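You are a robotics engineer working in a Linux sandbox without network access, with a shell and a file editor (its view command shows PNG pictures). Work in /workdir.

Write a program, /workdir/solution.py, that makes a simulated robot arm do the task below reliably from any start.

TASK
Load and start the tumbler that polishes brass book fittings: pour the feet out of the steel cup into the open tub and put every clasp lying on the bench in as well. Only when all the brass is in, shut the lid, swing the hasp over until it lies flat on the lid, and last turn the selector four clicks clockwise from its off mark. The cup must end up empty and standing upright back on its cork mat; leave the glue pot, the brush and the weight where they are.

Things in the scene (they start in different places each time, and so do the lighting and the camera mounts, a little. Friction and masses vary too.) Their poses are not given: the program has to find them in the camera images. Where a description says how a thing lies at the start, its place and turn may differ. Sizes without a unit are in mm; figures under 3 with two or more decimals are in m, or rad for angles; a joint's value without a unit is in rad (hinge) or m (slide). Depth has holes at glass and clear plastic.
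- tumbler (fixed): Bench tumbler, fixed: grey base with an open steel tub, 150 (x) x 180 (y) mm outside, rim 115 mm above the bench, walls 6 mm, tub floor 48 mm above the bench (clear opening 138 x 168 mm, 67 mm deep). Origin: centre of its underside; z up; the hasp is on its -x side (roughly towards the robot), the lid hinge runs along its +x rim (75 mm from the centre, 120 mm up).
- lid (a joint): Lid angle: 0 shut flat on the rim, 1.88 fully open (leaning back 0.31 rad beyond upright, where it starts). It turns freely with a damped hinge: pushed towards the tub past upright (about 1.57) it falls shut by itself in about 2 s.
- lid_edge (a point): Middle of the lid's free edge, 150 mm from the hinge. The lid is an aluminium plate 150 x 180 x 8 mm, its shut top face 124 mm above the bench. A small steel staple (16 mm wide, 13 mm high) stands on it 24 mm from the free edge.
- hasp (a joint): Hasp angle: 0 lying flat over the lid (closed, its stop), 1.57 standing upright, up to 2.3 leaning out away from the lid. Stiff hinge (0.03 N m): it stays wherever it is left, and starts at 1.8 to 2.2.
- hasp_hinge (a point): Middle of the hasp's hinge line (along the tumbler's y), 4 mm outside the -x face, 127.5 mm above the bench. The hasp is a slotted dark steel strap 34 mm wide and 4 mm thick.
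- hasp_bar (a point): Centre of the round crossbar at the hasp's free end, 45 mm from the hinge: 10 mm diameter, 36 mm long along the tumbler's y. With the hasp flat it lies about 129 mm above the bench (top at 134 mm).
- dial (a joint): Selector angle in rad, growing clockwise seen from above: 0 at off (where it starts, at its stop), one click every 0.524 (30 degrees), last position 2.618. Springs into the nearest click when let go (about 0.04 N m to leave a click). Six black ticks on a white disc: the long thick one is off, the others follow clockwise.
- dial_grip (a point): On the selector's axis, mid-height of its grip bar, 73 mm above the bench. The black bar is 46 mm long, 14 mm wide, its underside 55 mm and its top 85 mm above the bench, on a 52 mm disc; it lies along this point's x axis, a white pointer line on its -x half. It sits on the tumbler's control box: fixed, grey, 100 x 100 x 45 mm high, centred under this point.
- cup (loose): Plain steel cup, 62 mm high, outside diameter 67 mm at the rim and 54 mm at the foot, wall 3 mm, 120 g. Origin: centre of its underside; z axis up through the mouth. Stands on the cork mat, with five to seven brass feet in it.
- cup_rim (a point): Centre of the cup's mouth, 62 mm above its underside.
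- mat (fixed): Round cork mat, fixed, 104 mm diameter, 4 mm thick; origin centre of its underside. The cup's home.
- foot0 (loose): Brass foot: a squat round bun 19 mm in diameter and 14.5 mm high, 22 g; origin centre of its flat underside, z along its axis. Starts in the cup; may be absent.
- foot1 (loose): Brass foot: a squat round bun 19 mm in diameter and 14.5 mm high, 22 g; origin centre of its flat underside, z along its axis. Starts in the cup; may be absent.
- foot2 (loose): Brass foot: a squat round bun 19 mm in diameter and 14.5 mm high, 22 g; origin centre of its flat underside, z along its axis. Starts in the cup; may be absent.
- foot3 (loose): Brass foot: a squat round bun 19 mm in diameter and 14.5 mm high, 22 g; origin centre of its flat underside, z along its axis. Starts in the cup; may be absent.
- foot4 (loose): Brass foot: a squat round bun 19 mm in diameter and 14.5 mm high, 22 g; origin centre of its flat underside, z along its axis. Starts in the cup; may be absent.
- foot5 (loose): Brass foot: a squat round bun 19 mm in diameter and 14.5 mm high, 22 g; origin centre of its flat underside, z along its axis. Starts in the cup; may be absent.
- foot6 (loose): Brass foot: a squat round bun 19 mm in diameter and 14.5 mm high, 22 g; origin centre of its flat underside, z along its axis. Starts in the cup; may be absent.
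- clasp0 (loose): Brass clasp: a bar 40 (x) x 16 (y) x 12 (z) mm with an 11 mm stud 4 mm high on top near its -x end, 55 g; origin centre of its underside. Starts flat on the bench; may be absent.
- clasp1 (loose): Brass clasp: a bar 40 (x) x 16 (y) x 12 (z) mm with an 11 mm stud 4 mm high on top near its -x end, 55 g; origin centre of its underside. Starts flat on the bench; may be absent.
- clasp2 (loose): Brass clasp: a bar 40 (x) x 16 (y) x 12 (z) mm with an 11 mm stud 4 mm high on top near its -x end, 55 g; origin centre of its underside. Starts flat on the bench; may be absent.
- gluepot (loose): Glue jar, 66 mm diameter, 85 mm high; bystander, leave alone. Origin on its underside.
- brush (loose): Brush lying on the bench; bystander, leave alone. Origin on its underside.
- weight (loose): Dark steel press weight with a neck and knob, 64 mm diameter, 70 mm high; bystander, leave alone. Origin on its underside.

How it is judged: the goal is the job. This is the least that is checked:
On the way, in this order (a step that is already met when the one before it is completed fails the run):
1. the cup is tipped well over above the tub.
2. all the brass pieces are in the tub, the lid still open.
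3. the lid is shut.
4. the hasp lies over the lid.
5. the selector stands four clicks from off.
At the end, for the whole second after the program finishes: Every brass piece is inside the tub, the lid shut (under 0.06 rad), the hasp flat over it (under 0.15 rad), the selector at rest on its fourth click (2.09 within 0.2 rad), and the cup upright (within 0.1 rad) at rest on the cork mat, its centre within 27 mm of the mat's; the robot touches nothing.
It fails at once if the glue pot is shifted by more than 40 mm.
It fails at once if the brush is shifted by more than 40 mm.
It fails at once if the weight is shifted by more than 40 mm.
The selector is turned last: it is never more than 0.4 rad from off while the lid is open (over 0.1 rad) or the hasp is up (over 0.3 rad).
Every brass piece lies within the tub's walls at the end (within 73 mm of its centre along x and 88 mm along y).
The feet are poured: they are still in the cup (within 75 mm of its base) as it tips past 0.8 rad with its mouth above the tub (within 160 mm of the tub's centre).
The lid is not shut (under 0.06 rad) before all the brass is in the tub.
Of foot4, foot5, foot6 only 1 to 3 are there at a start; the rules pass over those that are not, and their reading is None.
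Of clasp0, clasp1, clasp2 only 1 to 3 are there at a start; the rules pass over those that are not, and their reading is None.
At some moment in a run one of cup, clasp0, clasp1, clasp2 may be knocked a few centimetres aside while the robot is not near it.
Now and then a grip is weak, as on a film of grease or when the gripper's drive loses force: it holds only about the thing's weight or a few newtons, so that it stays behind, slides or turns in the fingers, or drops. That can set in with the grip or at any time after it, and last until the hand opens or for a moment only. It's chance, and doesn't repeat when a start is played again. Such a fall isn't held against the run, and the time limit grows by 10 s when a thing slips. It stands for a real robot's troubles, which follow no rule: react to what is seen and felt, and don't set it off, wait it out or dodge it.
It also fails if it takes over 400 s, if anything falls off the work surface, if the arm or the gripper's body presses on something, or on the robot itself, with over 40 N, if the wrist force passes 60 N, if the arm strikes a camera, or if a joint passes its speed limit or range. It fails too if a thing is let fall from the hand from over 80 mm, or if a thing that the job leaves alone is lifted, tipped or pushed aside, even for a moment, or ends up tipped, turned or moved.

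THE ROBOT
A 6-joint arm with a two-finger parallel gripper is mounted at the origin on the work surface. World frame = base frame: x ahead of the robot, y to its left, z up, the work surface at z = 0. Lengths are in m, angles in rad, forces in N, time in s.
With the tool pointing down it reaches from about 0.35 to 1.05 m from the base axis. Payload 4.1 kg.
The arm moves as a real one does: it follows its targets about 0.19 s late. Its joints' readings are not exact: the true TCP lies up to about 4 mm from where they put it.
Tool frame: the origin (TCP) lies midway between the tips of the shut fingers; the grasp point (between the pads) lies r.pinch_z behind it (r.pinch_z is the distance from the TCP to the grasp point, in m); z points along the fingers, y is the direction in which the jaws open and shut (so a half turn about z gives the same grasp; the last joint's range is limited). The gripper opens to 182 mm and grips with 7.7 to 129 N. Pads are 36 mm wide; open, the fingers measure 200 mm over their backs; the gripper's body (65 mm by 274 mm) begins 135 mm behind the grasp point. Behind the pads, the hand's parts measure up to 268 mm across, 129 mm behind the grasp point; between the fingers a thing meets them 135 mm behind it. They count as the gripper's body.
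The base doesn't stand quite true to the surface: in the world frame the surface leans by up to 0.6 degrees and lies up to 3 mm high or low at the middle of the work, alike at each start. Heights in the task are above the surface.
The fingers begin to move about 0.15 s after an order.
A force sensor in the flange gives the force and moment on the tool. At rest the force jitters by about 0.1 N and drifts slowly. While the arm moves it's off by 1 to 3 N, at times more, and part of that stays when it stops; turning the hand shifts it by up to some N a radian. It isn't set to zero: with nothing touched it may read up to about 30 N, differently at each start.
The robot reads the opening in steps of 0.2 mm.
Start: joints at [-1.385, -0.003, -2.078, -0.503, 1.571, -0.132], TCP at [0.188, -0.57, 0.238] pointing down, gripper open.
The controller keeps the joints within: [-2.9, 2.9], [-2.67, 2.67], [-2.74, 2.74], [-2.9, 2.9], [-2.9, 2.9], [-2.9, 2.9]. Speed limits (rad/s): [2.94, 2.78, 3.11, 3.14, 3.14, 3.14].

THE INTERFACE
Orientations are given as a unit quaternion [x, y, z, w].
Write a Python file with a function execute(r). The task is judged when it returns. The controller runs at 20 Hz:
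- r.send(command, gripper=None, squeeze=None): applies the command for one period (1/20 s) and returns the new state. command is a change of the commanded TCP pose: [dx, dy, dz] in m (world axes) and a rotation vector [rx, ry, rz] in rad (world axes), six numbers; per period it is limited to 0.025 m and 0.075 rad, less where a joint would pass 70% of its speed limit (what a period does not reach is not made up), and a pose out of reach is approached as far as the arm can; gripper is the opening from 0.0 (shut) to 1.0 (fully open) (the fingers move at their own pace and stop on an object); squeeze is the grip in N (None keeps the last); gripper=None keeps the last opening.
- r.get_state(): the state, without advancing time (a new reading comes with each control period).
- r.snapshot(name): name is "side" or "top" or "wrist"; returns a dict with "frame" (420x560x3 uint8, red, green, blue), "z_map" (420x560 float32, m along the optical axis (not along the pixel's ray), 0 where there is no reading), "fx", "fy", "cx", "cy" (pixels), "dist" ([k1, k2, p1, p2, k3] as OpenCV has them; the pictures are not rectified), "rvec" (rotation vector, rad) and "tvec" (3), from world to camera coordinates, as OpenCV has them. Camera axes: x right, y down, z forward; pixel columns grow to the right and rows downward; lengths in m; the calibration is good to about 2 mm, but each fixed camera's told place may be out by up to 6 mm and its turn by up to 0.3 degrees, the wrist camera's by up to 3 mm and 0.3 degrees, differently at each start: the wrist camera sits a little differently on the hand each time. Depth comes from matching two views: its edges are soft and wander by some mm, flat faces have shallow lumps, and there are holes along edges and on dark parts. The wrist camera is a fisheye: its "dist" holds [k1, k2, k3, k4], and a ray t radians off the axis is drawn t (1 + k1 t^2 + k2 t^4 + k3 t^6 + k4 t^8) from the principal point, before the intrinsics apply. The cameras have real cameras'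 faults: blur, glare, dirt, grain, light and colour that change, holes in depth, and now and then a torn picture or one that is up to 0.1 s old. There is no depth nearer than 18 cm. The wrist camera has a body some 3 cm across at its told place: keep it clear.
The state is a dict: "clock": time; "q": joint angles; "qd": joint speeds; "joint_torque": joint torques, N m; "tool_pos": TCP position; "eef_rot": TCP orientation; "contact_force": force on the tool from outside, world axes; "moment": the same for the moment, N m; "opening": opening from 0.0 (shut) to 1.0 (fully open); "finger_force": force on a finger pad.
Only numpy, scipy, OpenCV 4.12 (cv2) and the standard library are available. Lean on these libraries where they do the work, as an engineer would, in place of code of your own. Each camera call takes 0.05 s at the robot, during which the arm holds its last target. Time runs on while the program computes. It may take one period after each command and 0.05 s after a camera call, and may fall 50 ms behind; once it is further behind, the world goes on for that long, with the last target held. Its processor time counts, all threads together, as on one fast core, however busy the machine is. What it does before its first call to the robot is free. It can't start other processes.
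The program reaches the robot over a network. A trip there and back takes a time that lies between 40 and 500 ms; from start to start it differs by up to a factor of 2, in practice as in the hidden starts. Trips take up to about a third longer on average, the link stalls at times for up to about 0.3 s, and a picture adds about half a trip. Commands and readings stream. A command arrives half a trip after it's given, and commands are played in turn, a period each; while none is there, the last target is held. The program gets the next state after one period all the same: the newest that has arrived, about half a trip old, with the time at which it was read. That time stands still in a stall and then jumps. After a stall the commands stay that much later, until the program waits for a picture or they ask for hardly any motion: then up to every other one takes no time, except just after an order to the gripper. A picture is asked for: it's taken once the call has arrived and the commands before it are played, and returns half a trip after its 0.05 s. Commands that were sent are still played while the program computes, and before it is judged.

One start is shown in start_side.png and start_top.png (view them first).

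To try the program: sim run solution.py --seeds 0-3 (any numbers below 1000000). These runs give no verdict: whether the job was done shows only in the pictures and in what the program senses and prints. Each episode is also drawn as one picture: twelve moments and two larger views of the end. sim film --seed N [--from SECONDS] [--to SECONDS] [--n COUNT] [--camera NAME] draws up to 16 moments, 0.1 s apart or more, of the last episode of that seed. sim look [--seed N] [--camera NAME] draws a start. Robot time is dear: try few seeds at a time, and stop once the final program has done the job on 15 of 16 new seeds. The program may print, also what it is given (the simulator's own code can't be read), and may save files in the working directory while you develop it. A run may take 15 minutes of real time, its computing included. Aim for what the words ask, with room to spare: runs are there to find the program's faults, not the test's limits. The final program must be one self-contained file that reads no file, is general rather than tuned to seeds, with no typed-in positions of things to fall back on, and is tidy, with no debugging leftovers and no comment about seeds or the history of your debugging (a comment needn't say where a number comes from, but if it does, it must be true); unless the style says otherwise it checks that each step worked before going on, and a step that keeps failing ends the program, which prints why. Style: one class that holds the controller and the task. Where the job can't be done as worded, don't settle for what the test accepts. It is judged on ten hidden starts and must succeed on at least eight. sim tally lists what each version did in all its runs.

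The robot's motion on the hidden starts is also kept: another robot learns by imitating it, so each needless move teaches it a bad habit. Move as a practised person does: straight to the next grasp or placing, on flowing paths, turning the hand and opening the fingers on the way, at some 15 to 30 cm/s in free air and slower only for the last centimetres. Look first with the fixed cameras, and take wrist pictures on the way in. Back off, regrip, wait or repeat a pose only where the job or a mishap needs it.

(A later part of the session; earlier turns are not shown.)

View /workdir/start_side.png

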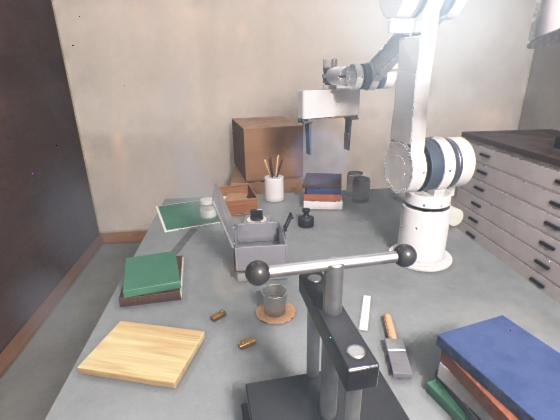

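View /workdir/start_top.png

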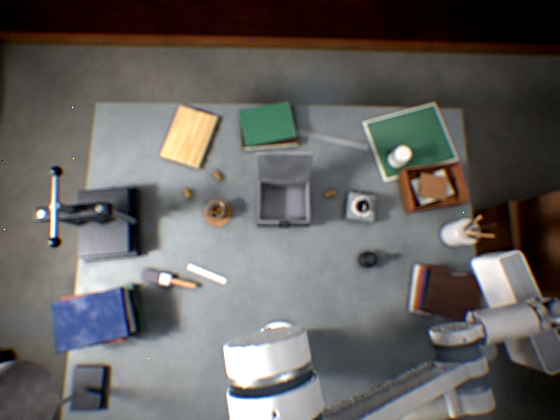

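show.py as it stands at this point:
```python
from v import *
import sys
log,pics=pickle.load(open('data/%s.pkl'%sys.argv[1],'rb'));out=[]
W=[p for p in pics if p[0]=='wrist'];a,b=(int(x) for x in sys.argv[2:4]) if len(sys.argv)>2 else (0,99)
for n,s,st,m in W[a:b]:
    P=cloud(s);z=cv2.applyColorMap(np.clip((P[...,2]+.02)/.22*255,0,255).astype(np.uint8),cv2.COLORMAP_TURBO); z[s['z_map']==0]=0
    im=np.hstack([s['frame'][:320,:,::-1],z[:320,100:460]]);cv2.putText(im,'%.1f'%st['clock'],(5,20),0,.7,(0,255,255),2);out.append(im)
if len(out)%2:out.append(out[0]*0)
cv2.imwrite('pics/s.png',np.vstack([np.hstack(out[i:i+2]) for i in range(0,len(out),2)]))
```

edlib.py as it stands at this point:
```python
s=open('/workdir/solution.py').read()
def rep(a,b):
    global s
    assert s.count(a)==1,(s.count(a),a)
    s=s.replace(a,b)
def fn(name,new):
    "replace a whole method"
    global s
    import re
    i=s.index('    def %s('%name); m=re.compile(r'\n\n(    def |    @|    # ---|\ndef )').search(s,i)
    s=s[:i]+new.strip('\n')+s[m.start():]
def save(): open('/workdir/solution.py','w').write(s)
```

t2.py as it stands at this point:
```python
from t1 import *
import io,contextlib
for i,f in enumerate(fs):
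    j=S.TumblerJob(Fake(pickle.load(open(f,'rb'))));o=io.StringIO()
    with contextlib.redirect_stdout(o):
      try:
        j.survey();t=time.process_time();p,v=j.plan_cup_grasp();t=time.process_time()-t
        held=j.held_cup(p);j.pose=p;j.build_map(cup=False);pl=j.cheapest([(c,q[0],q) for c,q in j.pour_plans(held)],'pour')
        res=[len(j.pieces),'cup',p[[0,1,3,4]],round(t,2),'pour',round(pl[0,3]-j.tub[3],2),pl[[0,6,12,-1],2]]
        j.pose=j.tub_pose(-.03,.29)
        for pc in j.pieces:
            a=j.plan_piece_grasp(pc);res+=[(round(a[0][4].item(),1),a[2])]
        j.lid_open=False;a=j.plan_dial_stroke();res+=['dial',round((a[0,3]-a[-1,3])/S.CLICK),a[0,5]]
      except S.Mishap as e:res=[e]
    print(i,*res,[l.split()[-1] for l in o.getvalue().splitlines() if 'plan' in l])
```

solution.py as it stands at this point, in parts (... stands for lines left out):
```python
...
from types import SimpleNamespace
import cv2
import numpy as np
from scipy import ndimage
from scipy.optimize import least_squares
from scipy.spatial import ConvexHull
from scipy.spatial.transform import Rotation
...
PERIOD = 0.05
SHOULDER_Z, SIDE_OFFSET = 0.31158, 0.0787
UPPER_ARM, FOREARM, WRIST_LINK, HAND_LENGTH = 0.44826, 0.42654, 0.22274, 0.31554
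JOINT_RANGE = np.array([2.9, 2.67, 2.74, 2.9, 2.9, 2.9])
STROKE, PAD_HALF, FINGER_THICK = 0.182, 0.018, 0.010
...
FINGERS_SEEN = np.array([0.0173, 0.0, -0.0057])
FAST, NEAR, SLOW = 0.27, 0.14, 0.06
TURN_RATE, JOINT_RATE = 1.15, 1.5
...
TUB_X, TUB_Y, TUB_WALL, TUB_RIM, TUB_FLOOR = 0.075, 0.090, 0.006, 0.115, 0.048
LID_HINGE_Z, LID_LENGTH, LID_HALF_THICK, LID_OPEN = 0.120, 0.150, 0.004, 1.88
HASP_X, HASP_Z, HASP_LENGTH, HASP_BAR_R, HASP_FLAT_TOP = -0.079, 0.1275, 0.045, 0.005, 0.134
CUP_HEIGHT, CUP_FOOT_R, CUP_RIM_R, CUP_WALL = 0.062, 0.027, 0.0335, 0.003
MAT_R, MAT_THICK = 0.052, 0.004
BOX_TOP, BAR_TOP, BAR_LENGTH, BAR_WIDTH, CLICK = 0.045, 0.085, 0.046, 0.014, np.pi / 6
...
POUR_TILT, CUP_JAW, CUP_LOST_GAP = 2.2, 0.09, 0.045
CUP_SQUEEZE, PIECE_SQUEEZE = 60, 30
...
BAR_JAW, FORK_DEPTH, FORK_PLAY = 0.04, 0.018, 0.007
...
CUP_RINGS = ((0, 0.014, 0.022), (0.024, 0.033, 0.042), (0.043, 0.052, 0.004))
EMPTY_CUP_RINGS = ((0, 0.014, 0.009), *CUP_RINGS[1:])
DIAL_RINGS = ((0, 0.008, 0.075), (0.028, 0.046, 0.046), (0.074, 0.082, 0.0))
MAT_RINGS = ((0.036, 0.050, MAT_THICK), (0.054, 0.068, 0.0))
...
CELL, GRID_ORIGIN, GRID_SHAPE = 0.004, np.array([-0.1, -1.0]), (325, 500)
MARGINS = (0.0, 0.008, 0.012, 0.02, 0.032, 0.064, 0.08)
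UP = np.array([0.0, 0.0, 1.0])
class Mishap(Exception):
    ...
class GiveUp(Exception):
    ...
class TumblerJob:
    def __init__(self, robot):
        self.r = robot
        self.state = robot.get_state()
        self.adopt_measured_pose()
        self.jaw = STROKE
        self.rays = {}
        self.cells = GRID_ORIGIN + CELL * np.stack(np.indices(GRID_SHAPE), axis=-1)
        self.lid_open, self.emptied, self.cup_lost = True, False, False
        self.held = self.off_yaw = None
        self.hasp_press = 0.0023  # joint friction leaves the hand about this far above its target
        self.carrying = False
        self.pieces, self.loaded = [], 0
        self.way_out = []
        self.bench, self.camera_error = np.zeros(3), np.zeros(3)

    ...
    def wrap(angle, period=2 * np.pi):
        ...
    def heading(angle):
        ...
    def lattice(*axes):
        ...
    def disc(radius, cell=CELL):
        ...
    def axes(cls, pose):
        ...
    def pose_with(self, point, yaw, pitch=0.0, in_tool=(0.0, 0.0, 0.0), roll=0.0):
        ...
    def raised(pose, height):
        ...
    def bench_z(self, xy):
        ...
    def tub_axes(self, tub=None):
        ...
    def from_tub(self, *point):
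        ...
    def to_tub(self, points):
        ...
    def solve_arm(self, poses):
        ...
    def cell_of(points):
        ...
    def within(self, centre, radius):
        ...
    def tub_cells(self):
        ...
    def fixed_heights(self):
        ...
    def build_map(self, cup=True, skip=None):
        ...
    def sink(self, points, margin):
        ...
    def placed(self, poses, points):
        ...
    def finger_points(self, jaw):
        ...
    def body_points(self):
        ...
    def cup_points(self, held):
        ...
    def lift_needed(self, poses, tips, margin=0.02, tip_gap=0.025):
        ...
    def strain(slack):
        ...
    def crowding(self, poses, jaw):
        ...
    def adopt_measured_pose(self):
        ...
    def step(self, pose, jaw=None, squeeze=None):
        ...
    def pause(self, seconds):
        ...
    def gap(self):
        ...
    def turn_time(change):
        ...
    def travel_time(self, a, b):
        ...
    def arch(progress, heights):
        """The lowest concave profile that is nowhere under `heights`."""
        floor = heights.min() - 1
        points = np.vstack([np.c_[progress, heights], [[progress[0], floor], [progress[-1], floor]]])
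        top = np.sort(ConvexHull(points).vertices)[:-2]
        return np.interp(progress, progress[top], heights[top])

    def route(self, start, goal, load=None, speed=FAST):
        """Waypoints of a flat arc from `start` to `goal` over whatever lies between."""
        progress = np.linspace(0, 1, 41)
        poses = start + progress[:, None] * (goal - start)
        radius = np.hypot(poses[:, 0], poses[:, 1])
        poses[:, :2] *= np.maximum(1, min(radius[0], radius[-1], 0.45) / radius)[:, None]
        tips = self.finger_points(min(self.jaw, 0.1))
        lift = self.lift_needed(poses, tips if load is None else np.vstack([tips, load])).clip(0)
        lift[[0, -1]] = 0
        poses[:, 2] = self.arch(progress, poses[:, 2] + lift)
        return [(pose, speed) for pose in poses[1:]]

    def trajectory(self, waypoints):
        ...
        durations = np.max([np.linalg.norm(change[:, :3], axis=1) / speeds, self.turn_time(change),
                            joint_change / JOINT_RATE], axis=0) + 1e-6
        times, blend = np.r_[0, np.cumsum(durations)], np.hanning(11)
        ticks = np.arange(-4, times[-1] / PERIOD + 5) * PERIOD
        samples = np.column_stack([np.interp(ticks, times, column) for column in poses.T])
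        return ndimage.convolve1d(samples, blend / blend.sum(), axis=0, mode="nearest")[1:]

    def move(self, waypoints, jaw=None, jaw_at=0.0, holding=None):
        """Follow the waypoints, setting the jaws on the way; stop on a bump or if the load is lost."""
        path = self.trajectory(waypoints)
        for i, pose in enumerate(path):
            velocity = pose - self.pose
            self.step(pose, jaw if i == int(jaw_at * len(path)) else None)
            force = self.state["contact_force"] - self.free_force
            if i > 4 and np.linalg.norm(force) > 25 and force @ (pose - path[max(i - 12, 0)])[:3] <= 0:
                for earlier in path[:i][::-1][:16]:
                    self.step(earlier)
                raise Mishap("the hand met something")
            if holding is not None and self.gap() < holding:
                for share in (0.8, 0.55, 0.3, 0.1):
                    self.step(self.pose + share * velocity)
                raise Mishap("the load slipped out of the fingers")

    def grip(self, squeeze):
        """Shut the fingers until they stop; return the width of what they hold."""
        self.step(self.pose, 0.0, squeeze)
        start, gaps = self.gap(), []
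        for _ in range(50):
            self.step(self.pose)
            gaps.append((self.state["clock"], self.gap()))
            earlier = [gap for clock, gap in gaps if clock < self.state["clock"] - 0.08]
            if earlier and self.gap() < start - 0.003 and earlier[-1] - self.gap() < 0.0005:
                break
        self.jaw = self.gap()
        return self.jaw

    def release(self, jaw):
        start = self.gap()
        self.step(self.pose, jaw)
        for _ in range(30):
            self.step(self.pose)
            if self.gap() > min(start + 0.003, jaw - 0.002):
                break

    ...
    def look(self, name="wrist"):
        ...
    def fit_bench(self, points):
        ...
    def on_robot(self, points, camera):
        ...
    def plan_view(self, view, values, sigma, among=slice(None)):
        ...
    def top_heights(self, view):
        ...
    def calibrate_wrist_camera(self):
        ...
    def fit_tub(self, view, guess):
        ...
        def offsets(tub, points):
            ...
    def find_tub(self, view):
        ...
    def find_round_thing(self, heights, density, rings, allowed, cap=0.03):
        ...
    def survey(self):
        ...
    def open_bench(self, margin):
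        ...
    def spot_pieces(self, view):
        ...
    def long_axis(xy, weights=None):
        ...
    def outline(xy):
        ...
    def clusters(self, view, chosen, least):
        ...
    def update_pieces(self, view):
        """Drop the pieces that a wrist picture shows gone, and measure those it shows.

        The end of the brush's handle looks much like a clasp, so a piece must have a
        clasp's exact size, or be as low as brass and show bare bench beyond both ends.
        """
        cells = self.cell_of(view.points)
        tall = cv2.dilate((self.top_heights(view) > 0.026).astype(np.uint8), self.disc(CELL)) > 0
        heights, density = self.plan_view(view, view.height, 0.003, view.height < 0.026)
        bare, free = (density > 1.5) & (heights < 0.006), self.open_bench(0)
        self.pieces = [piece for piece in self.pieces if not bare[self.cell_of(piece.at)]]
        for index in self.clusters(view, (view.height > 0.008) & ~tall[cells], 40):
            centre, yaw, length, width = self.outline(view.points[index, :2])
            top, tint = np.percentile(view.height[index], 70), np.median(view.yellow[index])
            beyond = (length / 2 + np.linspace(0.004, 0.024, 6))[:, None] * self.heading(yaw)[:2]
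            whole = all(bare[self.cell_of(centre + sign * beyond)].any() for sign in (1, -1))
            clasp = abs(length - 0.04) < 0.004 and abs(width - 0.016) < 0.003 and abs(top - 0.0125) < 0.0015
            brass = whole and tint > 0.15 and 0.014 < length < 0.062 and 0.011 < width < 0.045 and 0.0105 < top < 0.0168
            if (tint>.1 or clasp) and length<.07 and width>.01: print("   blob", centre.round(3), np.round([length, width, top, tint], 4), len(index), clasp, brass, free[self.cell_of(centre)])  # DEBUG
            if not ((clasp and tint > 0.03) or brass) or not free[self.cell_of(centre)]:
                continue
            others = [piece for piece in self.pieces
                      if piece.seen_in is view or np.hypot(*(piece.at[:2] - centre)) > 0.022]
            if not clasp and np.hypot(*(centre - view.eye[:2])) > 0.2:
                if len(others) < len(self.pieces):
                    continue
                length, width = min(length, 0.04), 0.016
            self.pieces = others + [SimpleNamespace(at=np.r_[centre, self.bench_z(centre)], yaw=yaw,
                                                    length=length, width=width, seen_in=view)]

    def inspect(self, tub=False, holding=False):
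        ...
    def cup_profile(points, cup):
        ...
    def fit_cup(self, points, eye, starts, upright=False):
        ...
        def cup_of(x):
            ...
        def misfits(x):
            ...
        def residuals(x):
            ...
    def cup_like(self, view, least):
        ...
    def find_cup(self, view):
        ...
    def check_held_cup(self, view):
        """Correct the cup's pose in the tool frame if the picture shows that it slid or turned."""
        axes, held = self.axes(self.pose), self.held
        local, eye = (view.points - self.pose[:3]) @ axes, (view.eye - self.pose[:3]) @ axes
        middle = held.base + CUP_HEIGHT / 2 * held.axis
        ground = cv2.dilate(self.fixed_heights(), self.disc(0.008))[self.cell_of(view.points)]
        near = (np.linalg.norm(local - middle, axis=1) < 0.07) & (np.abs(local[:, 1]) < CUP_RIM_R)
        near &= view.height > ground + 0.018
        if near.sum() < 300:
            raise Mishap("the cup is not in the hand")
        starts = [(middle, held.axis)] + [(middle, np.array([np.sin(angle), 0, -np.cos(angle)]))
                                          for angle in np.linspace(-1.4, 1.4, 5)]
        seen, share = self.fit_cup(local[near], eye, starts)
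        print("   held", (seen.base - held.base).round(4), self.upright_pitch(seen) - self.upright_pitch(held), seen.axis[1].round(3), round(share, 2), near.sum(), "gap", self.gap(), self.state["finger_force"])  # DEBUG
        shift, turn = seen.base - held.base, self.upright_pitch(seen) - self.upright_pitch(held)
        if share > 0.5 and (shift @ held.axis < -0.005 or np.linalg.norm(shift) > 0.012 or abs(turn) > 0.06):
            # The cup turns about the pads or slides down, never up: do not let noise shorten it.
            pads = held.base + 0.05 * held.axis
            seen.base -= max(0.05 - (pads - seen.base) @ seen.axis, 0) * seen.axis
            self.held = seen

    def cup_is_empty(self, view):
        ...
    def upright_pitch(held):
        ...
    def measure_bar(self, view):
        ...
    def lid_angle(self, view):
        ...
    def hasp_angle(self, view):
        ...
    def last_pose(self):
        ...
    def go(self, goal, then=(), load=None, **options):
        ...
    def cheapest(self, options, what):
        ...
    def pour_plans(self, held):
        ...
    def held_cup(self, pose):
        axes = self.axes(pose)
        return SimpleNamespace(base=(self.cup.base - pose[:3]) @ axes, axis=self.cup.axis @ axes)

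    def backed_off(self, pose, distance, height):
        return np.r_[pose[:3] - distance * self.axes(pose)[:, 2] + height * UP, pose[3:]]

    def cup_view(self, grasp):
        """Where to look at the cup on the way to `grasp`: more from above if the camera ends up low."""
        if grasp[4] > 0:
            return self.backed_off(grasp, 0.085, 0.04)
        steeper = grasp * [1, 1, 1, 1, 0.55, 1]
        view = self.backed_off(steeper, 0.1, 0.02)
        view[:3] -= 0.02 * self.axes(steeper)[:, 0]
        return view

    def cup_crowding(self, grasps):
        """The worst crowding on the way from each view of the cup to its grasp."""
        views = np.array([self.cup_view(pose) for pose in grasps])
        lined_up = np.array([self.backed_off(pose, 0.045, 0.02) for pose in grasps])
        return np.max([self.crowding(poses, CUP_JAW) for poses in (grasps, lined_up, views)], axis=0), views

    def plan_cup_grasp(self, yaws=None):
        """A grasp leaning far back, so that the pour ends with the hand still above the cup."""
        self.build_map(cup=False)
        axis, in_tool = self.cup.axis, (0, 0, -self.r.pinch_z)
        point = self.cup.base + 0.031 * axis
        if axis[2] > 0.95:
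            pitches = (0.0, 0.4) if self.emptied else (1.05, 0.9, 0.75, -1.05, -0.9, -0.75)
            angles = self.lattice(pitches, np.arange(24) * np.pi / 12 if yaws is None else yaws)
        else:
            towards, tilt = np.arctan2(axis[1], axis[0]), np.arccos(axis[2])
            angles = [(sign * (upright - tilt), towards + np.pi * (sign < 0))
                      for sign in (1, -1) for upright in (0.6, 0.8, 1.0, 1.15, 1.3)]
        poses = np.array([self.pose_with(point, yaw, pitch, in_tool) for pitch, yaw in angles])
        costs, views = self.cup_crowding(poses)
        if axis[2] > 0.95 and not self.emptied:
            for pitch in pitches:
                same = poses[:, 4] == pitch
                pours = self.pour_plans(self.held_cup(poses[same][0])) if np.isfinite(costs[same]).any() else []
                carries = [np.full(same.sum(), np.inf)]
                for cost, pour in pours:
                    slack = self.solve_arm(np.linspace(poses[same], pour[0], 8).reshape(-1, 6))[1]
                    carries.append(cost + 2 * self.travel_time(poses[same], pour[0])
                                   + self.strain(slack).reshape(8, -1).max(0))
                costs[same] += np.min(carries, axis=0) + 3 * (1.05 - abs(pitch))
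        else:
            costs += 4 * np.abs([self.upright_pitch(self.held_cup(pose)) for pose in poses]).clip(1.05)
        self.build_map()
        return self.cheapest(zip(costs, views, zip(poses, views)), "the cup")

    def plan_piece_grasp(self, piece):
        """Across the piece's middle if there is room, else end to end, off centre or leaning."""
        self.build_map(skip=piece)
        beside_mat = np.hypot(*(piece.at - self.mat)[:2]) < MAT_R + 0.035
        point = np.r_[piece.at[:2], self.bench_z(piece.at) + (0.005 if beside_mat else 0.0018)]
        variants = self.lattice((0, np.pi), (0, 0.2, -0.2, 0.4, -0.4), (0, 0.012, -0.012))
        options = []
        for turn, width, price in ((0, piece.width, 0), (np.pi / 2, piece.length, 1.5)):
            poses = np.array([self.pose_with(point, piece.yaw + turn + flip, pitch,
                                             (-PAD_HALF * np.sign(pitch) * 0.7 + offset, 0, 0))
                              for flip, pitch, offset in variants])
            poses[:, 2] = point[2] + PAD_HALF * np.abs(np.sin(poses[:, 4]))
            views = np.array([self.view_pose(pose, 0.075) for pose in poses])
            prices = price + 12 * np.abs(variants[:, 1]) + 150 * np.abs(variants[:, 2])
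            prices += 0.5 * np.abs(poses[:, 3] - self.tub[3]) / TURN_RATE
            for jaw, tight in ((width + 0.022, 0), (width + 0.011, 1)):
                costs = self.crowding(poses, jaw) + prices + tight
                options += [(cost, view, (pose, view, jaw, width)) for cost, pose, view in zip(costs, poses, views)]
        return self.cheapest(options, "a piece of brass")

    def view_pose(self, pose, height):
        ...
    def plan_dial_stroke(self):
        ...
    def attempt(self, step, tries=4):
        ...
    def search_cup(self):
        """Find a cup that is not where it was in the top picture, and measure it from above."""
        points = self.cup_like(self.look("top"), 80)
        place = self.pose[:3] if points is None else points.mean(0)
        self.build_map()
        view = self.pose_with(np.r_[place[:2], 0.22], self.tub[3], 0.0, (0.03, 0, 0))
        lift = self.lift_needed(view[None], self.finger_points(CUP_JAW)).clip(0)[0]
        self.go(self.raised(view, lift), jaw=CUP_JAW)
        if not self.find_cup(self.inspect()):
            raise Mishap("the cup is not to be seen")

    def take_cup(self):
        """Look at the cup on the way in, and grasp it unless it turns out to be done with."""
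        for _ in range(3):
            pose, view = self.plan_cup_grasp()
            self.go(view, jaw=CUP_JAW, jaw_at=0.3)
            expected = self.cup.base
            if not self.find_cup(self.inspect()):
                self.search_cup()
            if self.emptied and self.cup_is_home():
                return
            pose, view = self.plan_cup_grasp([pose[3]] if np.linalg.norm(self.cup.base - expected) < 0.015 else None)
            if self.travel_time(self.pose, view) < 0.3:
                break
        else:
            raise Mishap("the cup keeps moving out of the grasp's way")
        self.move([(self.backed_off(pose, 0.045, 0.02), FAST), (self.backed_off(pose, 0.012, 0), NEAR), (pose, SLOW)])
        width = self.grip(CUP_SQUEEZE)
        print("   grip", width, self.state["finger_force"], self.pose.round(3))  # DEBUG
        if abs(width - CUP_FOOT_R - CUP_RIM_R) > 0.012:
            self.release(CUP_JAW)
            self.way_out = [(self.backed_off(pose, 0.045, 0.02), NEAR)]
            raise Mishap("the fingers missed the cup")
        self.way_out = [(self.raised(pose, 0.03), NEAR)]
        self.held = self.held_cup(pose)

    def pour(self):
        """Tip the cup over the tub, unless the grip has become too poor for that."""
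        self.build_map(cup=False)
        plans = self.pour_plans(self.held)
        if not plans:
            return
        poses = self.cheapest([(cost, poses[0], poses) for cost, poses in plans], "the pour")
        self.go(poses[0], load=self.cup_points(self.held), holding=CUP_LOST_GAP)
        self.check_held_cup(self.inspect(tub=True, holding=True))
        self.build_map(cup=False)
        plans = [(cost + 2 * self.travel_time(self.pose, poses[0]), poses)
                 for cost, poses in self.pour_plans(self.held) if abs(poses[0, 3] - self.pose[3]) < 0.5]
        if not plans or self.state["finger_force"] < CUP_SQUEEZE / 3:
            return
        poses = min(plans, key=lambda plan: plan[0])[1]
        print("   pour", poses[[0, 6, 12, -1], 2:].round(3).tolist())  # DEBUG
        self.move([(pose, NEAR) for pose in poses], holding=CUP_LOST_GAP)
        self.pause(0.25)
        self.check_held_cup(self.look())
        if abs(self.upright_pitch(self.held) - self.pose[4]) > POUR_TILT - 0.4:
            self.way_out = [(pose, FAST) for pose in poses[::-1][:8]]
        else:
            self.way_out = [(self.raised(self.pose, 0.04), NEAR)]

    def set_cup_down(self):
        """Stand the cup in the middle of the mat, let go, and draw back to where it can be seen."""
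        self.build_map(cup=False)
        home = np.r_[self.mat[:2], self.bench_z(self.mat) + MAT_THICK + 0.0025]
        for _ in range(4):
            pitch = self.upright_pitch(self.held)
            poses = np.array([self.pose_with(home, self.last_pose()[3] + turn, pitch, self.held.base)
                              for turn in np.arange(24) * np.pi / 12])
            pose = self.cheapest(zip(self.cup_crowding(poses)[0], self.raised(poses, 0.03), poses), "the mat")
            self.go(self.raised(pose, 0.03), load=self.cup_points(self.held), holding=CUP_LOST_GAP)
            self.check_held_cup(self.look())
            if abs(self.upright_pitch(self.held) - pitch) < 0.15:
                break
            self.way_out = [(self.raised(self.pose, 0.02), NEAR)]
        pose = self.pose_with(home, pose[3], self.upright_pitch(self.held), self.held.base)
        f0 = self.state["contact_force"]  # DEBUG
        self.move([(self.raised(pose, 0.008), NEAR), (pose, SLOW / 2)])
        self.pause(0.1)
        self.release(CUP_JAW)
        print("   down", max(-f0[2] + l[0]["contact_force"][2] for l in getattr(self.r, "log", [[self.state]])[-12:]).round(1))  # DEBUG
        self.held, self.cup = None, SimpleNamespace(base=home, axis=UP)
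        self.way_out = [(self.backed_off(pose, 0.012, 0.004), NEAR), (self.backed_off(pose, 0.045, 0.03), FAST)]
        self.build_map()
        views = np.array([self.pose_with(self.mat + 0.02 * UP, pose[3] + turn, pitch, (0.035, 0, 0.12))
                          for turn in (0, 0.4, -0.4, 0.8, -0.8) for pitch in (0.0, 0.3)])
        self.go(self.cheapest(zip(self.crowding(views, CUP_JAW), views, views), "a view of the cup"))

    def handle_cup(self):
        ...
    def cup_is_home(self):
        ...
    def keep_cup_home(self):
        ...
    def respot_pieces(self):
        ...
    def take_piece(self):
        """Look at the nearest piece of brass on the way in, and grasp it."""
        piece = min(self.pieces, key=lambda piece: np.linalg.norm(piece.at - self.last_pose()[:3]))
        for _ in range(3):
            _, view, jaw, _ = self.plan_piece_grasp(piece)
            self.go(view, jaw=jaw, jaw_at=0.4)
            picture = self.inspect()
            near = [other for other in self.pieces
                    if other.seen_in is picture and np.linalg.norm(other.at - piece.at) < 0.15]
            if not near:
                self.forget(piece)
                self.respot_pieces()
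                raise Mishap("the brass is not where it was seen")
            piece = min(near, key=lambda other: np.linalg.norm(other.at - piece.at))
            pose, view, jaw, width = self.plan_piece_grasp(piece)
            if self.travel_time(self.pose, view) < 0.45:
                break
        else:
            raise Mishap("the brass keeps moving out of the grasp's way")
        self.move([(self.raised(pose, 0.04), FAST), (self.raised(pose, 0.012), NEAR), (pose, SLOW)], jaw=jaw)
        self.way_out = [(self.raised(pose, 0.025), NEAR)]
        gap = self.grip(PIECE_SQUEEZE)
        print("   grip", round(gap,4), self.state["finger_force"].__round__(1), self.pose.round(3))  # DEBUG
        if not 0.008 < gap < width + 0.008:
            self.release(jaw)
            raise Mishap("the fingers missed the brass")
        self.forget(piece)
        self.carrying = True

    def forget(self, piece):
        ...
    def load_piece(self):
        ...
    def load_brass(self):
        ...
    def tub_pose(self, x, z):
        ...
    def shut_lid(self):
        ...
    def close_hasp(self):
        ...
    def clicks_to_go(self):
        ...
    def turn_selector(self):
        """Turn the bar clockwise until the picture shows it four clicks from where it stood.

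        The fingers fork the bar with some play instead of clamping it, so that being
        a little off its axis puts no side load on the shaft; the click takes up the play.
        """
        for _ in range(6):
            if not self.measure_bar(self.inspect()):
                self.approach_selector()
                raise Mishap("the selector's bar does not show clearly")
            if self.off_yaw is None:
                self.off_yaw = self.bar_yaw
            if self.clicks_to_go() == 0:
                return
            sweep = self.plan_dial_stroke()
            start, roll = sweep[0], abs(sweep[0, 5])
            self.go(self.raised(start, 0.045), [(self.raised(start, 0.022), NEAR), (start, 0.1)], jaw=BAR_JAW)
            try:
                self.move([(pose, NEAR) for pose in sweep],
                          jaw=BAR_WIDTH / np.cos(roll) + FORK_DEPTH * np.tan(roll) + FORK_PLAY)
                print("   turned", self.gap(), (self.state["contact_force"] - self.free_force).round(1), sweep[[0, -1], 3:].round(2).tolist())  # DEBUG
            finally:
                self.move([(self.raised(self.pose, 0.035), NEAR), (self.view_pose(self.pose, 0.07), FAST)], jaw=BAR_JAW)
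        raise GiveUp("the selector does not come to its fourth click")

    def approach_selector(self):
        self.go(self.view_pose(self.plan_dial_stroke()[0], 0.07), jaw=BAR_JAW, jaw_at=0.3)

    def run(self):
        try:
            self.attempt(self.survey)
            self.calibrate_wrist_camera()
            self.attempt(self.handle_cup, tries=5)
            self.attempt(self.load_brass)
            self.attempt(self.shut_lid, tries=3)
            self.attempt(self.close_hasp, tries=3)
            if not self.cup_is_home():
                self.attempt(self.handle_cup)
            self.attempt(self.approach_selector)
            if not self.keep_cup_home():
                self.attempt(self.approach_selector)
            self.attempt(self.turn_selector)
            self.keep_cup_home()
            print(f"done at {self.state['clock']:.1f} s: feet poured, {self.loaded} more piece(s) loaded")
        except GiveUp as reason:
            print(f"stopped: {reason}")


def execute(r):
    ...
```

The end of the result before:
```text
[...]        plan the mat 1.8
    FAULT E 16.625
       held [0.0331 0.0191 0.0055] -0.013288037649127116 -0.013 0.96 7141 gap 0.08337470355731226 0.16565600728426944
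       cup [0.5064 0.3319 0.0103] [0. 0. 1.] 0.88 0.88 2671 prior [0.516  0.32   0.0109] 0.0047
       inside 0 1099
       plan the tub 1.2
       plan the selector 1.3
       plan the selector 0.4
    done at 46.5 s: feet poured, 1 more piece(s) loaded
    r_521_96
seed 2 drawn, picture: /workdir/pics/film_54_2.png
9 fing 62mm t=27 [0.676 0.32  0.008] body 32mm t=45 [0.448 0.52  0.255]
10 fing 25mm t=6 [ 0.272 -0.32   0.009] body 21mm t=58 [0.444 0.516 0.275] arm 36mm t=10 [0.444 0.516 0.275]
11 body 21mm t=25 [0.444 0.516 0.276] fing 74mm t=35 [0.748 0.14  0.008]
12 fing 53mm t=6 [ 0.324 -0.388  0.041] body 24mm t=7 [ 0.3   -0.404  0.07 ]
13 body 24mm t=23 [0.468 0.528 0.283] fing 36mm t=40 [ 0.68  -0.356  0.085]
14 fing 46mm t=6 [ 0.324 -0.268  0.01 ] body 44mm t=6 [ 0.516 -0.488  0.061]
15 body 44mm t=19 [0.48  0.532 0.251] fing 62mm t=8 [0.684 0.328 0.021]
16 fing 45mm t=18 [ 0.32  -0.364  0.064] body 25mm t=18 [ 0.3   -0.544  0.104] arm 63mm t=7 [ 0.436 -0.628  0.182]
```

```bash
cd /workdir; wc -l solution.py; grep -n "    def " solution.py | awk '{print $3}' | cut -d'(' -f1 | sort | uniq -d; sed -n '/inside/,/Trace/p' oB.txt | cut -c1-130; python3 show.py r_595_-18 7 15
```

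View /workdir/pics/s.png

```text
1287 solution.py
       inside 0 1082
       plan a piece of brass 8.3
       blob [ 0.449 -0.249] [0.0174 0.0165 0.0155 0.5296] 327 False True True
       blob [ 0.474 -0.266] [0.0165 0.0122 0.0143 0.5364] 218 False True True
       blob [ 0.494 -0.116] [0.0188 0.0133 0.017  0.4983] 189 False False True
       plan a piece of brass 7.5
       grip 0.0005 0.0 [ 0.425 -0.25   0.006 -3.106  0.2    0.   ]
    32.9 s: load_piece: the fingers missed the brass
       plan a piece of brass 7.7
       blob [ 0.467 -0.263] [0.0368 0.0177 0.0142 0.543 ] 578 False False True
       blob [ 0.493 -0.118] [0.0186 0.012  0.0173 0.4917] 159 False False True
    34.9 s: load_piece: the brass is not where it was seen
       plan a piece of brass 3.9
       blob [ 0.466 -0.262] [0.037  0.017  0.0141 0.5251] 600 False True True
       blob [ 0.681 -0.238] [0.0406 0.0178 0.0119 0.5071] 468 True True True
       plan a piece of brass 5.2
       plan a piece of brass 5.2
       blob [ 0.467 -0.263] [0.0371 0.0167 0.0141 0.5587] 602 False True True
       blob [ 0.47  -0.226] [0.017  0.0163 0.014  0.5418] 310 False True True
       plan a piece of brass 4.7
       grip 0.0346 30.0 [ 0.459 -0.272  0.003 -2.249  0.     0.   ]
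       plan the tub 1.5
       plan a piece of brass 9.5
    Traceback (most recent call last):
```

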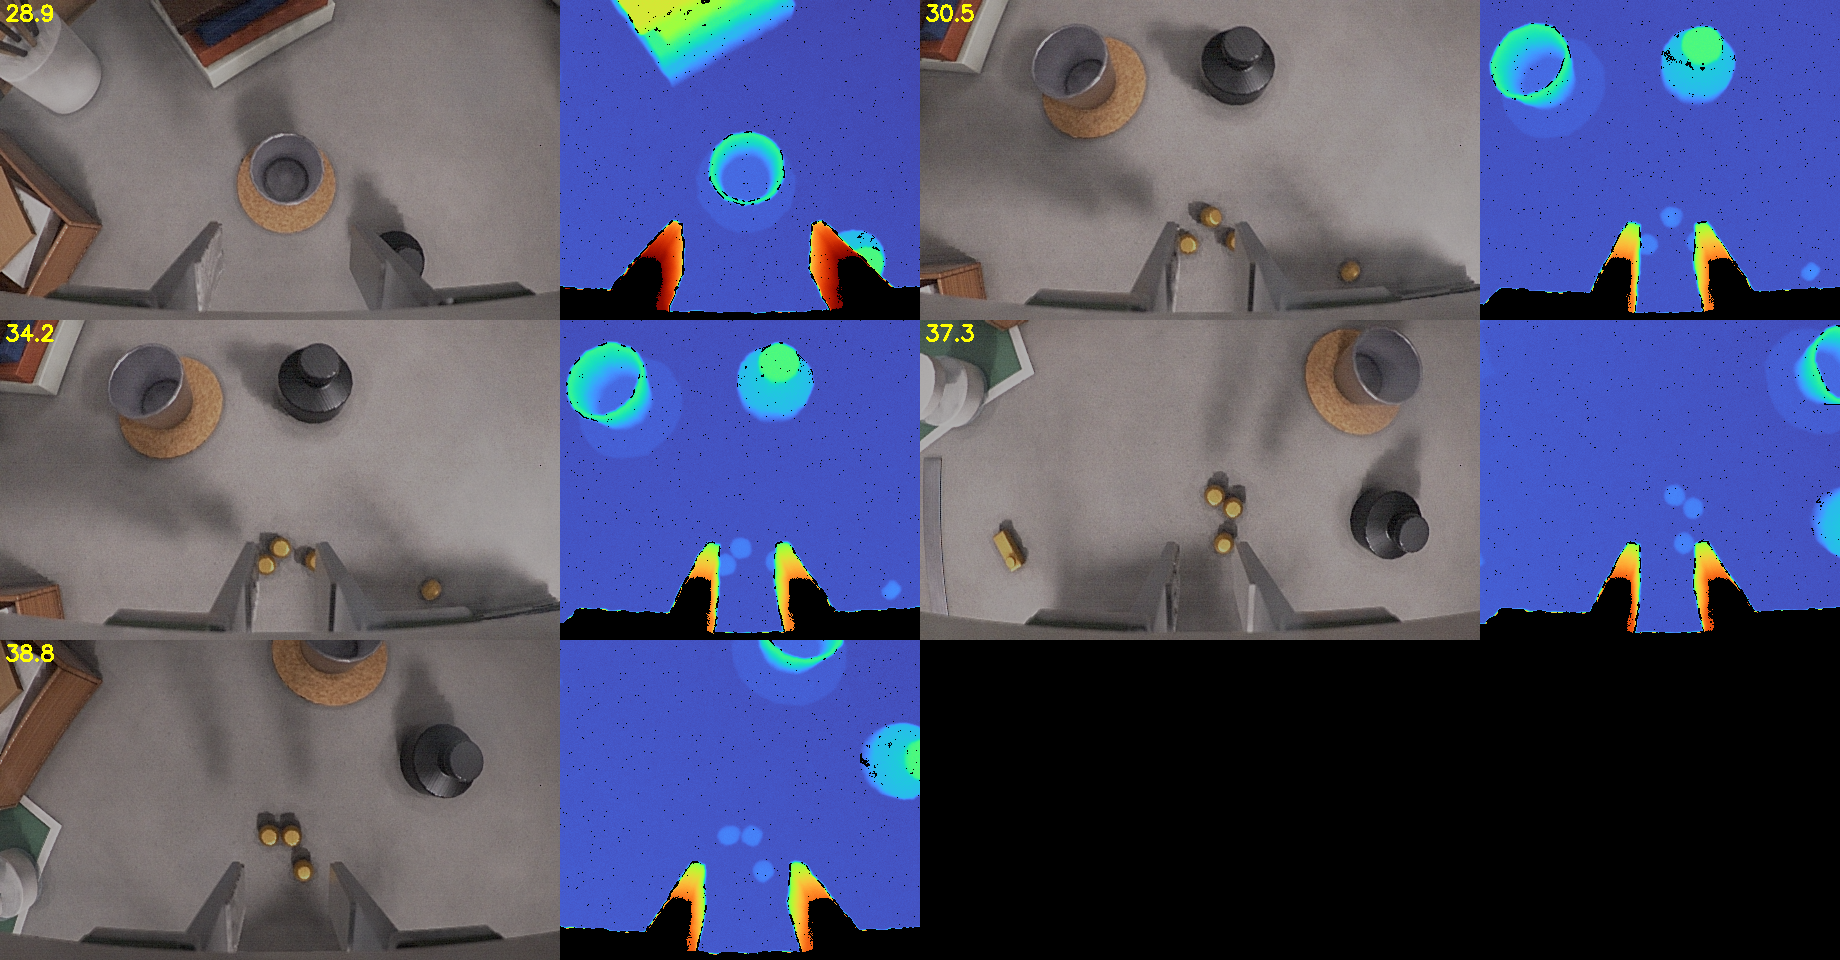

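```bash
cd /workdir; cat > ed.py <<'E'
from edlib import *
import edlib,re
fn('view_pose','''
    def view_poses(self, grasps):
        """Free poses above the grasps and a little behind, so that the fingers do not hide the thing."""
        views = grasps.copy()
        views[:, :3] -= self.axes(grasps) @ [0.035, 0, 0.072]
        views[:, 2] += self.lift_needed(views, self.finger_points(0.055), 0.012, 0.02).clip(0)
        return views
''')
rep("""        variants = self.lattice((0, np.pi), (0, 0.2, -0.2, 0.4, -0.4), (0, 0.012, -0.012))
""","""        variants = np.vstack([self.lattice((0, np.pi), [0], (0, 0.011, -0.011)),
                              self.lattice((0, np.pi), (0.2, -0.2, 0.4, -0.4), [0])])
""")
rep("(-PAD_HALF * np.sign(pitch) * 0.7 + offset, 0, 0))","(offset - PAD_HALF / 2 * np.sign(pitch), 0, 0))")
rep("views = np.array([self.view_pose(pose, 0.075) for pose in poses])","views = self.view_poses(poses)")
rep("""        self.move([(self.raised(pose, 0.04), FAST), (self.raised(pose, 0.012), NEAR), (pose, SLOW)], jaw=jaw)
""","""        self.go(self.raised(pose, 0.045), [(self.raised(pose, 0.012), NEAR), (pose, SLOW)], margin=0.012, jaw=jaw)
""")
rep("""            self.go(view, jaw=jaw, jaw_at=0.4)
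""","""            self.go(view, jaw=jaw, jaw_at=0.3)
""")
rep("def route(self, start, goal, load=None, speed=FAST):","def route(self, start, goal, load=None, margin=0.02):")
rep("""        tips = self.finger_points(min(self.jaw, 0.1))
        lift = self.lift_needed(poses, tips if load is None else np.vstack([tips, load])).clip(0)
""","""        tips = self.finger_points(min(self.jaw, 0.1))
        lift = self.lift_needed(poses, tips if load is None else np.vstack([tips, load]), margin).clip(0)
""")
rep("return [(pose, speed) for pose in poses[1:]]","return [(pose, FAST) for pose in poses[1:]]")
fn('go','''
    def go(self, goal, then=(), load=None, margin=0.02, **options):
        """One flowing move: out of the last place, over to `goal`, and on through `then`."""
        jaw = self.jaw
        self.jaw = max(jaw, options.get("jaw") or 0)
        waypoints = self.way_out + self.route(self.last_pose(), goal, load, margin) + list(then)
        self.way_out, self.jaw = [], jaw
        self.move(waypoints, **options)
''')
rep("""        jaw = self.jaw
        self.jaw = max(jaw, options.get("jaw") or 0)
        waypoints = self.way_out + self.route(self.last_pose(), goal, load, margin) + list(then)
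        self.way_out, self.jaw = [], jaw
""","""        if options.get("jaw"):
            load = self.finger_points(options["jaw"])
        waypoints = self.way_out + self.route(self.last_pose(), goal, load, margin) + list(then)
        self.way_out = []
""")
rep("(start, 0.1)], jaw=BAR_JAW)","(start, 0.1)],\n                    margin=0.012, jaw=BAR_JAW)")
rep("""                self.move([(self.raised(self.pose, 0.035), NEAR), (self.view_pose(self.pose, 0.07), FAST)], jaw=BAR_JAW)
""","""                view = self.view_poses(self.pose[None])[0]
                self.move([(self.raised(self.pose, 0.035), NEAR), (view, FAST)], jaw=BAR_JAW)
""")
rep("self.go(self.view_pose(self.plan_dial_stroke()[0], 0.07), jaw=BAR_JAW, jaw_at=0.3)","self.go(self.view_poses(self.plan_dial_stroke()[:1])[0], jaw=BAR_JAW, jaw_at=0.3)")
rep("""            brass = whole and tint > 0.15 and 0.014 < length < 0.062 and 0.011 < width < 0.045 and 0.0105 < top < 0.0168
""","""            low = 0.0105 < top < (0.021 if length < 0.023 else 0.0168)
            brass = whole and low and tint > 0.15 and 0.014 < length < 0.062 and 0.011 < width < 0.045
""")
# cup
rep("""    def cup_crowding(self, grasps):""","""    def cup_crowding(self, grasps, jaw=CUP_JAW):""")
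rep("""        return np.max([self.crowding(poses, CUP_JAW) for poses in (grasps, lined_up, views)], axis=0), views""",
"""        return np.max([self.crowding(poses, jaw) for poses in (grasps, lined_up, views)], axis=0), views""")
fn('cup_view','''
    def cup_view(self, grasp):
        """Where to look at the cup on the way to `grasp`: more from above if the camera ends up low."""
        if grasp[4] > 0:
            return self.backed_off(grasp, 0.085, 0.04)
        steeper = grasp * [1, 1, 1, 1, 0.55, 1]
        view = self.backed_off(steeper, 0.1, 0.02)
        view[:3] -= 0.02 * self.axes(steeper)[:, 0]
        return view
''')
fn('plan_cup_grasp','''
    def plan_cup_grasp(self, yaws=None):
        """(grasp, view, opening). A full cup is taken with the hand leaning far back, so that the pour
        ends with the hand still above it; failing that, any way that gets it back on its mat."""
        self.build_map(cup=False)
        axis, in_tool = self.cup.axis, (0, 0, -self.r.pinch_z)
        in_tub = (np.abs(self.to_tub(self.cup.base)[:2]) < [TUB_X, TUB_Y]).all()
        point, jaw = self.cup.base + 0.031 * axis, CUP_JAW - 0.012 * in_tub
        if axis[2] > 0.95:
            pitches = (0.0, 0.4) if self.emptied or in_tub else (1.05, 0.9, 0.75, -1.05, -0.9, -0.75, 0.0)
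            angles = self.lattice(pitches, np.arange(24) * np.pi / 12 if yaws is None else yaws)
        else:
            pitches, towards, tilt = (), np.arctan2(axis[1], axis[0]), np.arccos(axis[2])
            angles = [(sign * (upright - tilt), towards + np.pi * (sign < 0) + askew) for sign in (1, -1)
                      for upright in (0.45, 0.6, 0.8, 1.0, 1.15, 1.25) for askew in (0, 0.15, -0.15)]
        poses = np.array([self.pose_with(point, yaw, pitch, in_tool) for pitch, yaw in angles])
        costs, views = self.cup_crowding(poses, jaw)
        costs += 10 * np.abs(self.axes(poses)[:, :, 1] @ axis)
        costs += [10 * max(abs(self.upright_pitch(self.held_cup(pose))), 1.05) for pose in poses]
        for pitch in () if self.emptied else pitches:
            same = poses[:, 4] == pitch
            pours = self.pour_plans(self.held_cup(poses[same][0])) if np.isfinite(costs[same]).any() and pitch else []
            carries = [np.full(same.sum(), 40.0)]
            for cost, pour in pours:
                slack = self.solve_arm(np.linspace(poses[same], pour[0], 8).reshape(-1, 6))[1]
                carries.append(cost + 2 * self.travel_time(poses[same], pour[0])
                               + self.strain(slack).reshape(8, -1).max(0))
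            costs[same] += np.min(carries, axis=0) + 3 * (1.05 - abs(pitch))
        self.build_map()
        return *self.cheapest(zip(costs, views, zip(poses, views)), "the cup"), jaw
''')
fn('take_cup','''
    def take_cup(self):
        """Look at the cup on the way in, and grasp it unless it turns out to be done with."""
        for _ in range(3):
            pose, view, jaw = self.plan_cup_grasp()
            self.go(view, jaw=jaw, jaw_at=0.3)
            expected, picture = self.cup.base, self.inspect()
            if not self.find_cup(picture):
                picture = self.search_cup()
            self.emptied = self.emptied or self.cup_is_empty(picture)
            if self.emptied and self.cup_is_home():
                return
            unmoved = np.linalg.norm(self.cup.base - expected) < 0.015
            pose, view, jaw = self.plan_cup_grasp(pose[3] + np.array([0, 0.15, -0.15]) if unmoved else None)
            if self.travel_time(self.pose, view) < 0.3:
                break
        else:
            raise Mishap("the cup keeps moving out of the grasp's way")
        lined_up = self.backed_off(pose, 0.045, 0.02)
        self.move([(lined_up, FAST), (self.backed_off(pose, 0.012, 0), NEAR), (pose, SLOW)], jaw=jaw)
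        width = self.grip(CUP_SQUEEZE)
        print("   grip", width, self.state["finger_force"], self.pose.round(3))  # DEBUG
        if abs(width - CUP_FOOT_R - CUP_RIM_R) > 0.012 or self.grip_is_weak():
            self.release(jaw)
            self.way_out = [(lined_up, NEAR)]
            raise Mishap("the fingers have no firm hold of the cup")
        self.way_out = [(self.raised(pose, 0.03), NEAR)]
        self.held = self.held_cup(pose)
''')
rep("""        if not self.find_cup(self.inspect()):
            raise Mishap("the cup is not to be seen")
""","""        picture = self.inspect()
        if not self.find_cup(picture):
            raise Mishap("the cup is not to be seen")
        return picture
""")
rep("""        if near.sum() < 300:
""","""        if near.sum() < 300 or self.gap() < CUP_LOST_GAP:
""")
rep("""        if share > 0.5 and (shift @""","""        between_pads = np.linalg.norm(seen.base + CUP_HEIGHT / 2 * seen.axis) < 0.055
        if share > 0.5 and between_pads and (shift @""")
rep("(shift @ held.axis < -0.005 or np.linalg.norm(shift) > 0.012 or abs(turn) > 0.06):","moved:")
rep("        between_pads =","        moved = shift @ held.axis < -0.005 or np.linalg.norm(shift) > 0.012 or abs(turn) > 0.06\n        between_pads =")
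rep("""    def release(self""","""    def grip_is_weak(self):
        return self.state["finger_force"] < self.squeeze / 4

    def release(self""")
rep("""        self.step(self.pose, 0.0, squeeze)
""","""        self.squeeze = squeeze
        self.step(self.pose, 0.0, squeeze)
""")
rep("jaw_at=0.0, holding=None):\n        \"\"\"Follow the waypoints, setting the jaws on the way; stop on a bump or if the load is lost.\"\"\"",
"jaw_at=0.0, holding=None, firmly=False):\n        \"\"\"Follow the waypoints, setting the jaws on the way.\n\n        Stops on a bump, if the jaws close below `holding`, or if a load to be held `firmly` is not.\n        \"\"\"")
rep("""            if holding is not None and self.gap() < holding:
""","""            lost = holding is not None and self.gap() < holding
            if lost or (firmly and self.grip_is_weak()):
""")
rep("""raise Mishap("the load slipped out of the fingers")""","""raise Mishap("the load slipped out of the fingers" if lost else "the grip has gone weak")""")
rep("self.go(poses[0], load=self.cup_points(self.held), holding=CUP_LOST_GAP)","self.go(poses[0], load=self.cup_points(self.held), holding=CUP_LOST_GAP, firmly=True)")
rep("""        if not plans or self.state["finger_force"] < CUP_SQUEEZE / 3:""","""        if not plans:""")
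rep("self.move([(pose, NEAR) for pose in poses], holding=CUP_LOST_GAP)","self.move([(pose, NEAR) for pose in poses], holding=CUP_LOST_GAP, firmly=True)")
rep('"""Tip the cup over the tub, unless the grip has become too poor for that."""','"""Tip the cup over the tub, unless the way it is held does not allow that."""')
rep("self.jaw = STROKE\n","self.jaw, self.squeeze = STROKE, 0.0\n")
rep("self.attempt(self.handle_cup, tries=5)","self.attempt(self.handle_cup, tries=7)")
rep("""                self.release(CUP_JAW)
                self.pause(0.4)
                self.way_out = [(self.backed_off(self.pose, 0.04, 0.04), NEAR)]
""","""                self.move([(self.backed_off(self.pose, 0.04, 0.04), NEAR)], jaw=CUP_JAW, jaw_at=0.5)
""")
save()
E
python3 ed.py; OMP_NUM_THREADS=1 python3 t2.py 2>&1| sed 's/p,v=/p,v,_=/' | tail -3; sed -i 's/p,v=j/p,v,_=j/' t2.py;  OMP_NUM_THREADS=1 python3 t2.py | cut -c1-200; awk 'NF==0{b++}END{print b, NR}' solution.py
```

```text
    j.survey();t=time.process_time();p,v,_=j.plan_cup_grasp();t=time.process_time()-t
                                     ^^^
ValueError: too many values to unpack (expected 2)
0 1 cup [ 0.514  0.325  0.262 -1.05 ] 0.12 pour 1.49 [0.154 0.16  0.171 0.147] (0.0, 0.038) dial 4 0.0 ['19.5', '4.0', '2.1', '1.4']
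1 1 cup [ 0.459  0.361 -1.047 -1.05 ] 0.17 pour -1.49 [0.152 0.159 0.171 0.146] (0.0, 0.038) dial 4 0.0 ['21.3', '5.2', '2.2', '2.6']
2 3 cup [ 0.421  0.185  0.785 -1.05 ] 0.19 pour 1.49 [0.16  0.166 0.178 0.152] (0.0, 0.038) (0.0, 0.062) (0.0, 0.038) dial 4 0.0 ['19.0', '3.8', '2.2', '4.3', '2.2', '1.6']
3 3 cup [ 0.574  0.2   -1.833  0.75 ] 0.18 pour -1.65 [0.147 0.16  0.177 0.146] (0.0, 0.038) (0.0, 0.038) (0.0, 0.062) dial 4 0.0 ['18.7', '3.0', '2.5', '2.1', '3.8', '1.7']
4 1 cup [ 0.399 -0.211 -1.047 -1.05 ] 0.18 pour -1.49 [0.15  0.157 0.169 0.144] (0.0, 0.038) dial 4 -0.13 ['18.2', '4.1', '2.4', '7.0']
5 1 cup [ 0.38  -0.207 -1.571 -0.9  ] 0.17 pour -1.49 [0.147 0.157 0.173 0.144] (0.0, 0.051000000000000004) dial 4 -0.26 ['17.4', '4.0', '4.4', '5.3']
6 2 cup [ 0.482 -0.327 -1.309 -0.9  ] 0.19 pour -1.49 [0.155 0.165 0.181 0.152] (0.0, 0.038) (0.0, 0.062) dial 4 0.13 ['18.5', '4.8', '2.1', '5.5', '3.6']
7 2 cup [ 0.522  0.353  0.262 -1.05 ] 0.18 pour 1.49 [0.153 0.159 0.17  0.146] (0.0, 0.038) (0.0, 0.038) dial 4 0.0 ['20.0', '4.1', '3.1', '1.8', '1.4']
8 3 cup [ 0.463  0.251  0.524 -1.05 ] 0.19 pour 1.49 [0.155 0.16  0.171 0.147] (0.0, 0.038) (0.0, 0.062) (0.0, 0.038) dial 4 0.0 ['20.8', '5.3', '1.7', '6.3', '2.2', '1.7']
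9 2 cup [ 0.517 -0.235 -2.094 -1.05 ] 0.19 pour -1.49 [0.153 0.16  0.172 0.147] (0.0, 0.027) (0.0, 0.062) dial 4 0.0 ['17.3', '3.9', '3.4', '5.2', '1.3']
10 1 cup [ 0.51  -0.388 -1.833  0.75 ] 0.18 pour -1.65 [0.147 0.16  0.177 0.145] (0.0, 0.038) dial 4 0.26 ['19.4', '4.4', '2.7', '3.4']
11 3 cup [ 0.321 -0.391 -2.356  1.05 ] 0.19 pour -1.65 [0.168 0.167 0.171 0.143] (0.0, 0.062) (0.4, 0.038) (0.0, 0.038) dial 4 0.26 ['19.9', '5.3', '4.6', '10.7', '2.5', '5.2']
12 3 cup [ 0.341 -0.379 -2.356  1.05 ] 0.18 pour -1.65 [0.156 0.162 0.174 0.149] (0.0, 0.062) (0.0, 0.038) (-0.4, 0.038) dial 4 0.0 ['19.7', '5.1', '4.2', '1.6', '8.0', '1.1']
13 3 cup [ 0.417  0.225  0.785 -1.05 ] 0.19 pour 1.49 [0.156 0.162 0.173 0.149] (0.0, 0.038) (0.0, 0.062) (0.0, 0.038) dial 4 0.0 ['19.0', '3.7', '2.2', '4.0', '1.9', '1.9']
14 2 cup [ 0.412 -0.271 -1.571 -0.9  ] 0.18 pour -1.49 [0.153 0.163 0.179 0.15 ] (0.0, 0.038) (0.0, 0.038) dial 4 0.0 ['17.0', '3.8', '2.9', '2.7', '2.6']
15 3 cup [ 0.494  0.404 -0.    -1.05 ] 0.19 pour 1.49 [0.155 0.16  0.172 0.147] (0.0, 0.038) (0.0, 0.038) (0.0, 0.038) dial 4 0.0 ['21.0', '4.5', '1.9', '2.0', '2.3', '1.3']
16 1 cup [ 0.314 -0.376  0.    -1.05 ] 0.18 pour -1.49 [0.154 0.161 0.173 0.147] (0.0, 0.038) dial 4 0.0 ['18.8', '4.7', '2.3', '1.3']
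17 2 cup [ 0.559  0.255  1.047 -1.05 ] 0.19 pour 1.49 [0.153 0.159 0.17  0.146] (0.0, 0.038) (0.0, 0.038) dial 4 0.0 ['18.7', '3.5', '2.2', '2.0', '1.4']
18 2 cup [ 0.45  -0.339 -1.309 -0.9  ] 0.18 pour -1.49 [0.152 0.162 0.178 0.149] (0.0, 0.038) (0.0, 0.027) dial 4 0.0 ['17.2', '4.0', '2.2', '6.4', '1.3']
19 3 cup [ 0.513 -0.243 -2.094 -1.05 ] 0.19 pour -1.49 [0.152 0.159 0.171 0.146] (0.0, 0.038) (0.0, 0.038) (0.0, 0.062) dial 4 0.0 ['17.0', '3.9', '1.8', '2.7', '4.8', '3.3']
20 2 cup [ 0.467  0.295  0.524 -1.05 ] 0.17 pour 1.49 [0.148 0.154 0.165 0.141] (-0.4, 0.062) (0.0, 0.038) dial 4 0.0 ['19.6', '3.9', '9.5', '3.0', '1.3']
21 3 cup [ 0.566  0.2   -1.833  0.75 ] 0.19 pour -1.65 [0.152 0.164 0.182 0.15 ] (0.0, 0.038) (0.0, 0.038) (0.0, 0.038) dial 4 0.0 ['18.7', '3.0', '3.6', '2.6', '2.3', '2.0']
22 3 cup [ 0.47   0.368  0.    -1.05 ] 0.19 pour 1.29 [0.158 0.17  0.179 0.193] (0.0, 0.038) (0.0, 0.038) (0.0, 0.062) dial 4 0.0 ['22.2', '6.2', '2.2', '2.0', '4.2', '1.2']
23 3 cup [ 0.405 -0.213 -0.785 -1.05 ] 0.2 pour -1.29 [0.154 0.165 0.169 0.168] (0.0, 0.038) (0.0, 0.038) (0.0, 0.038) dial 4 0.0 ['16.4', '3.7', '3.0', '1.7', '2.8', '1.7']
131 1310
```

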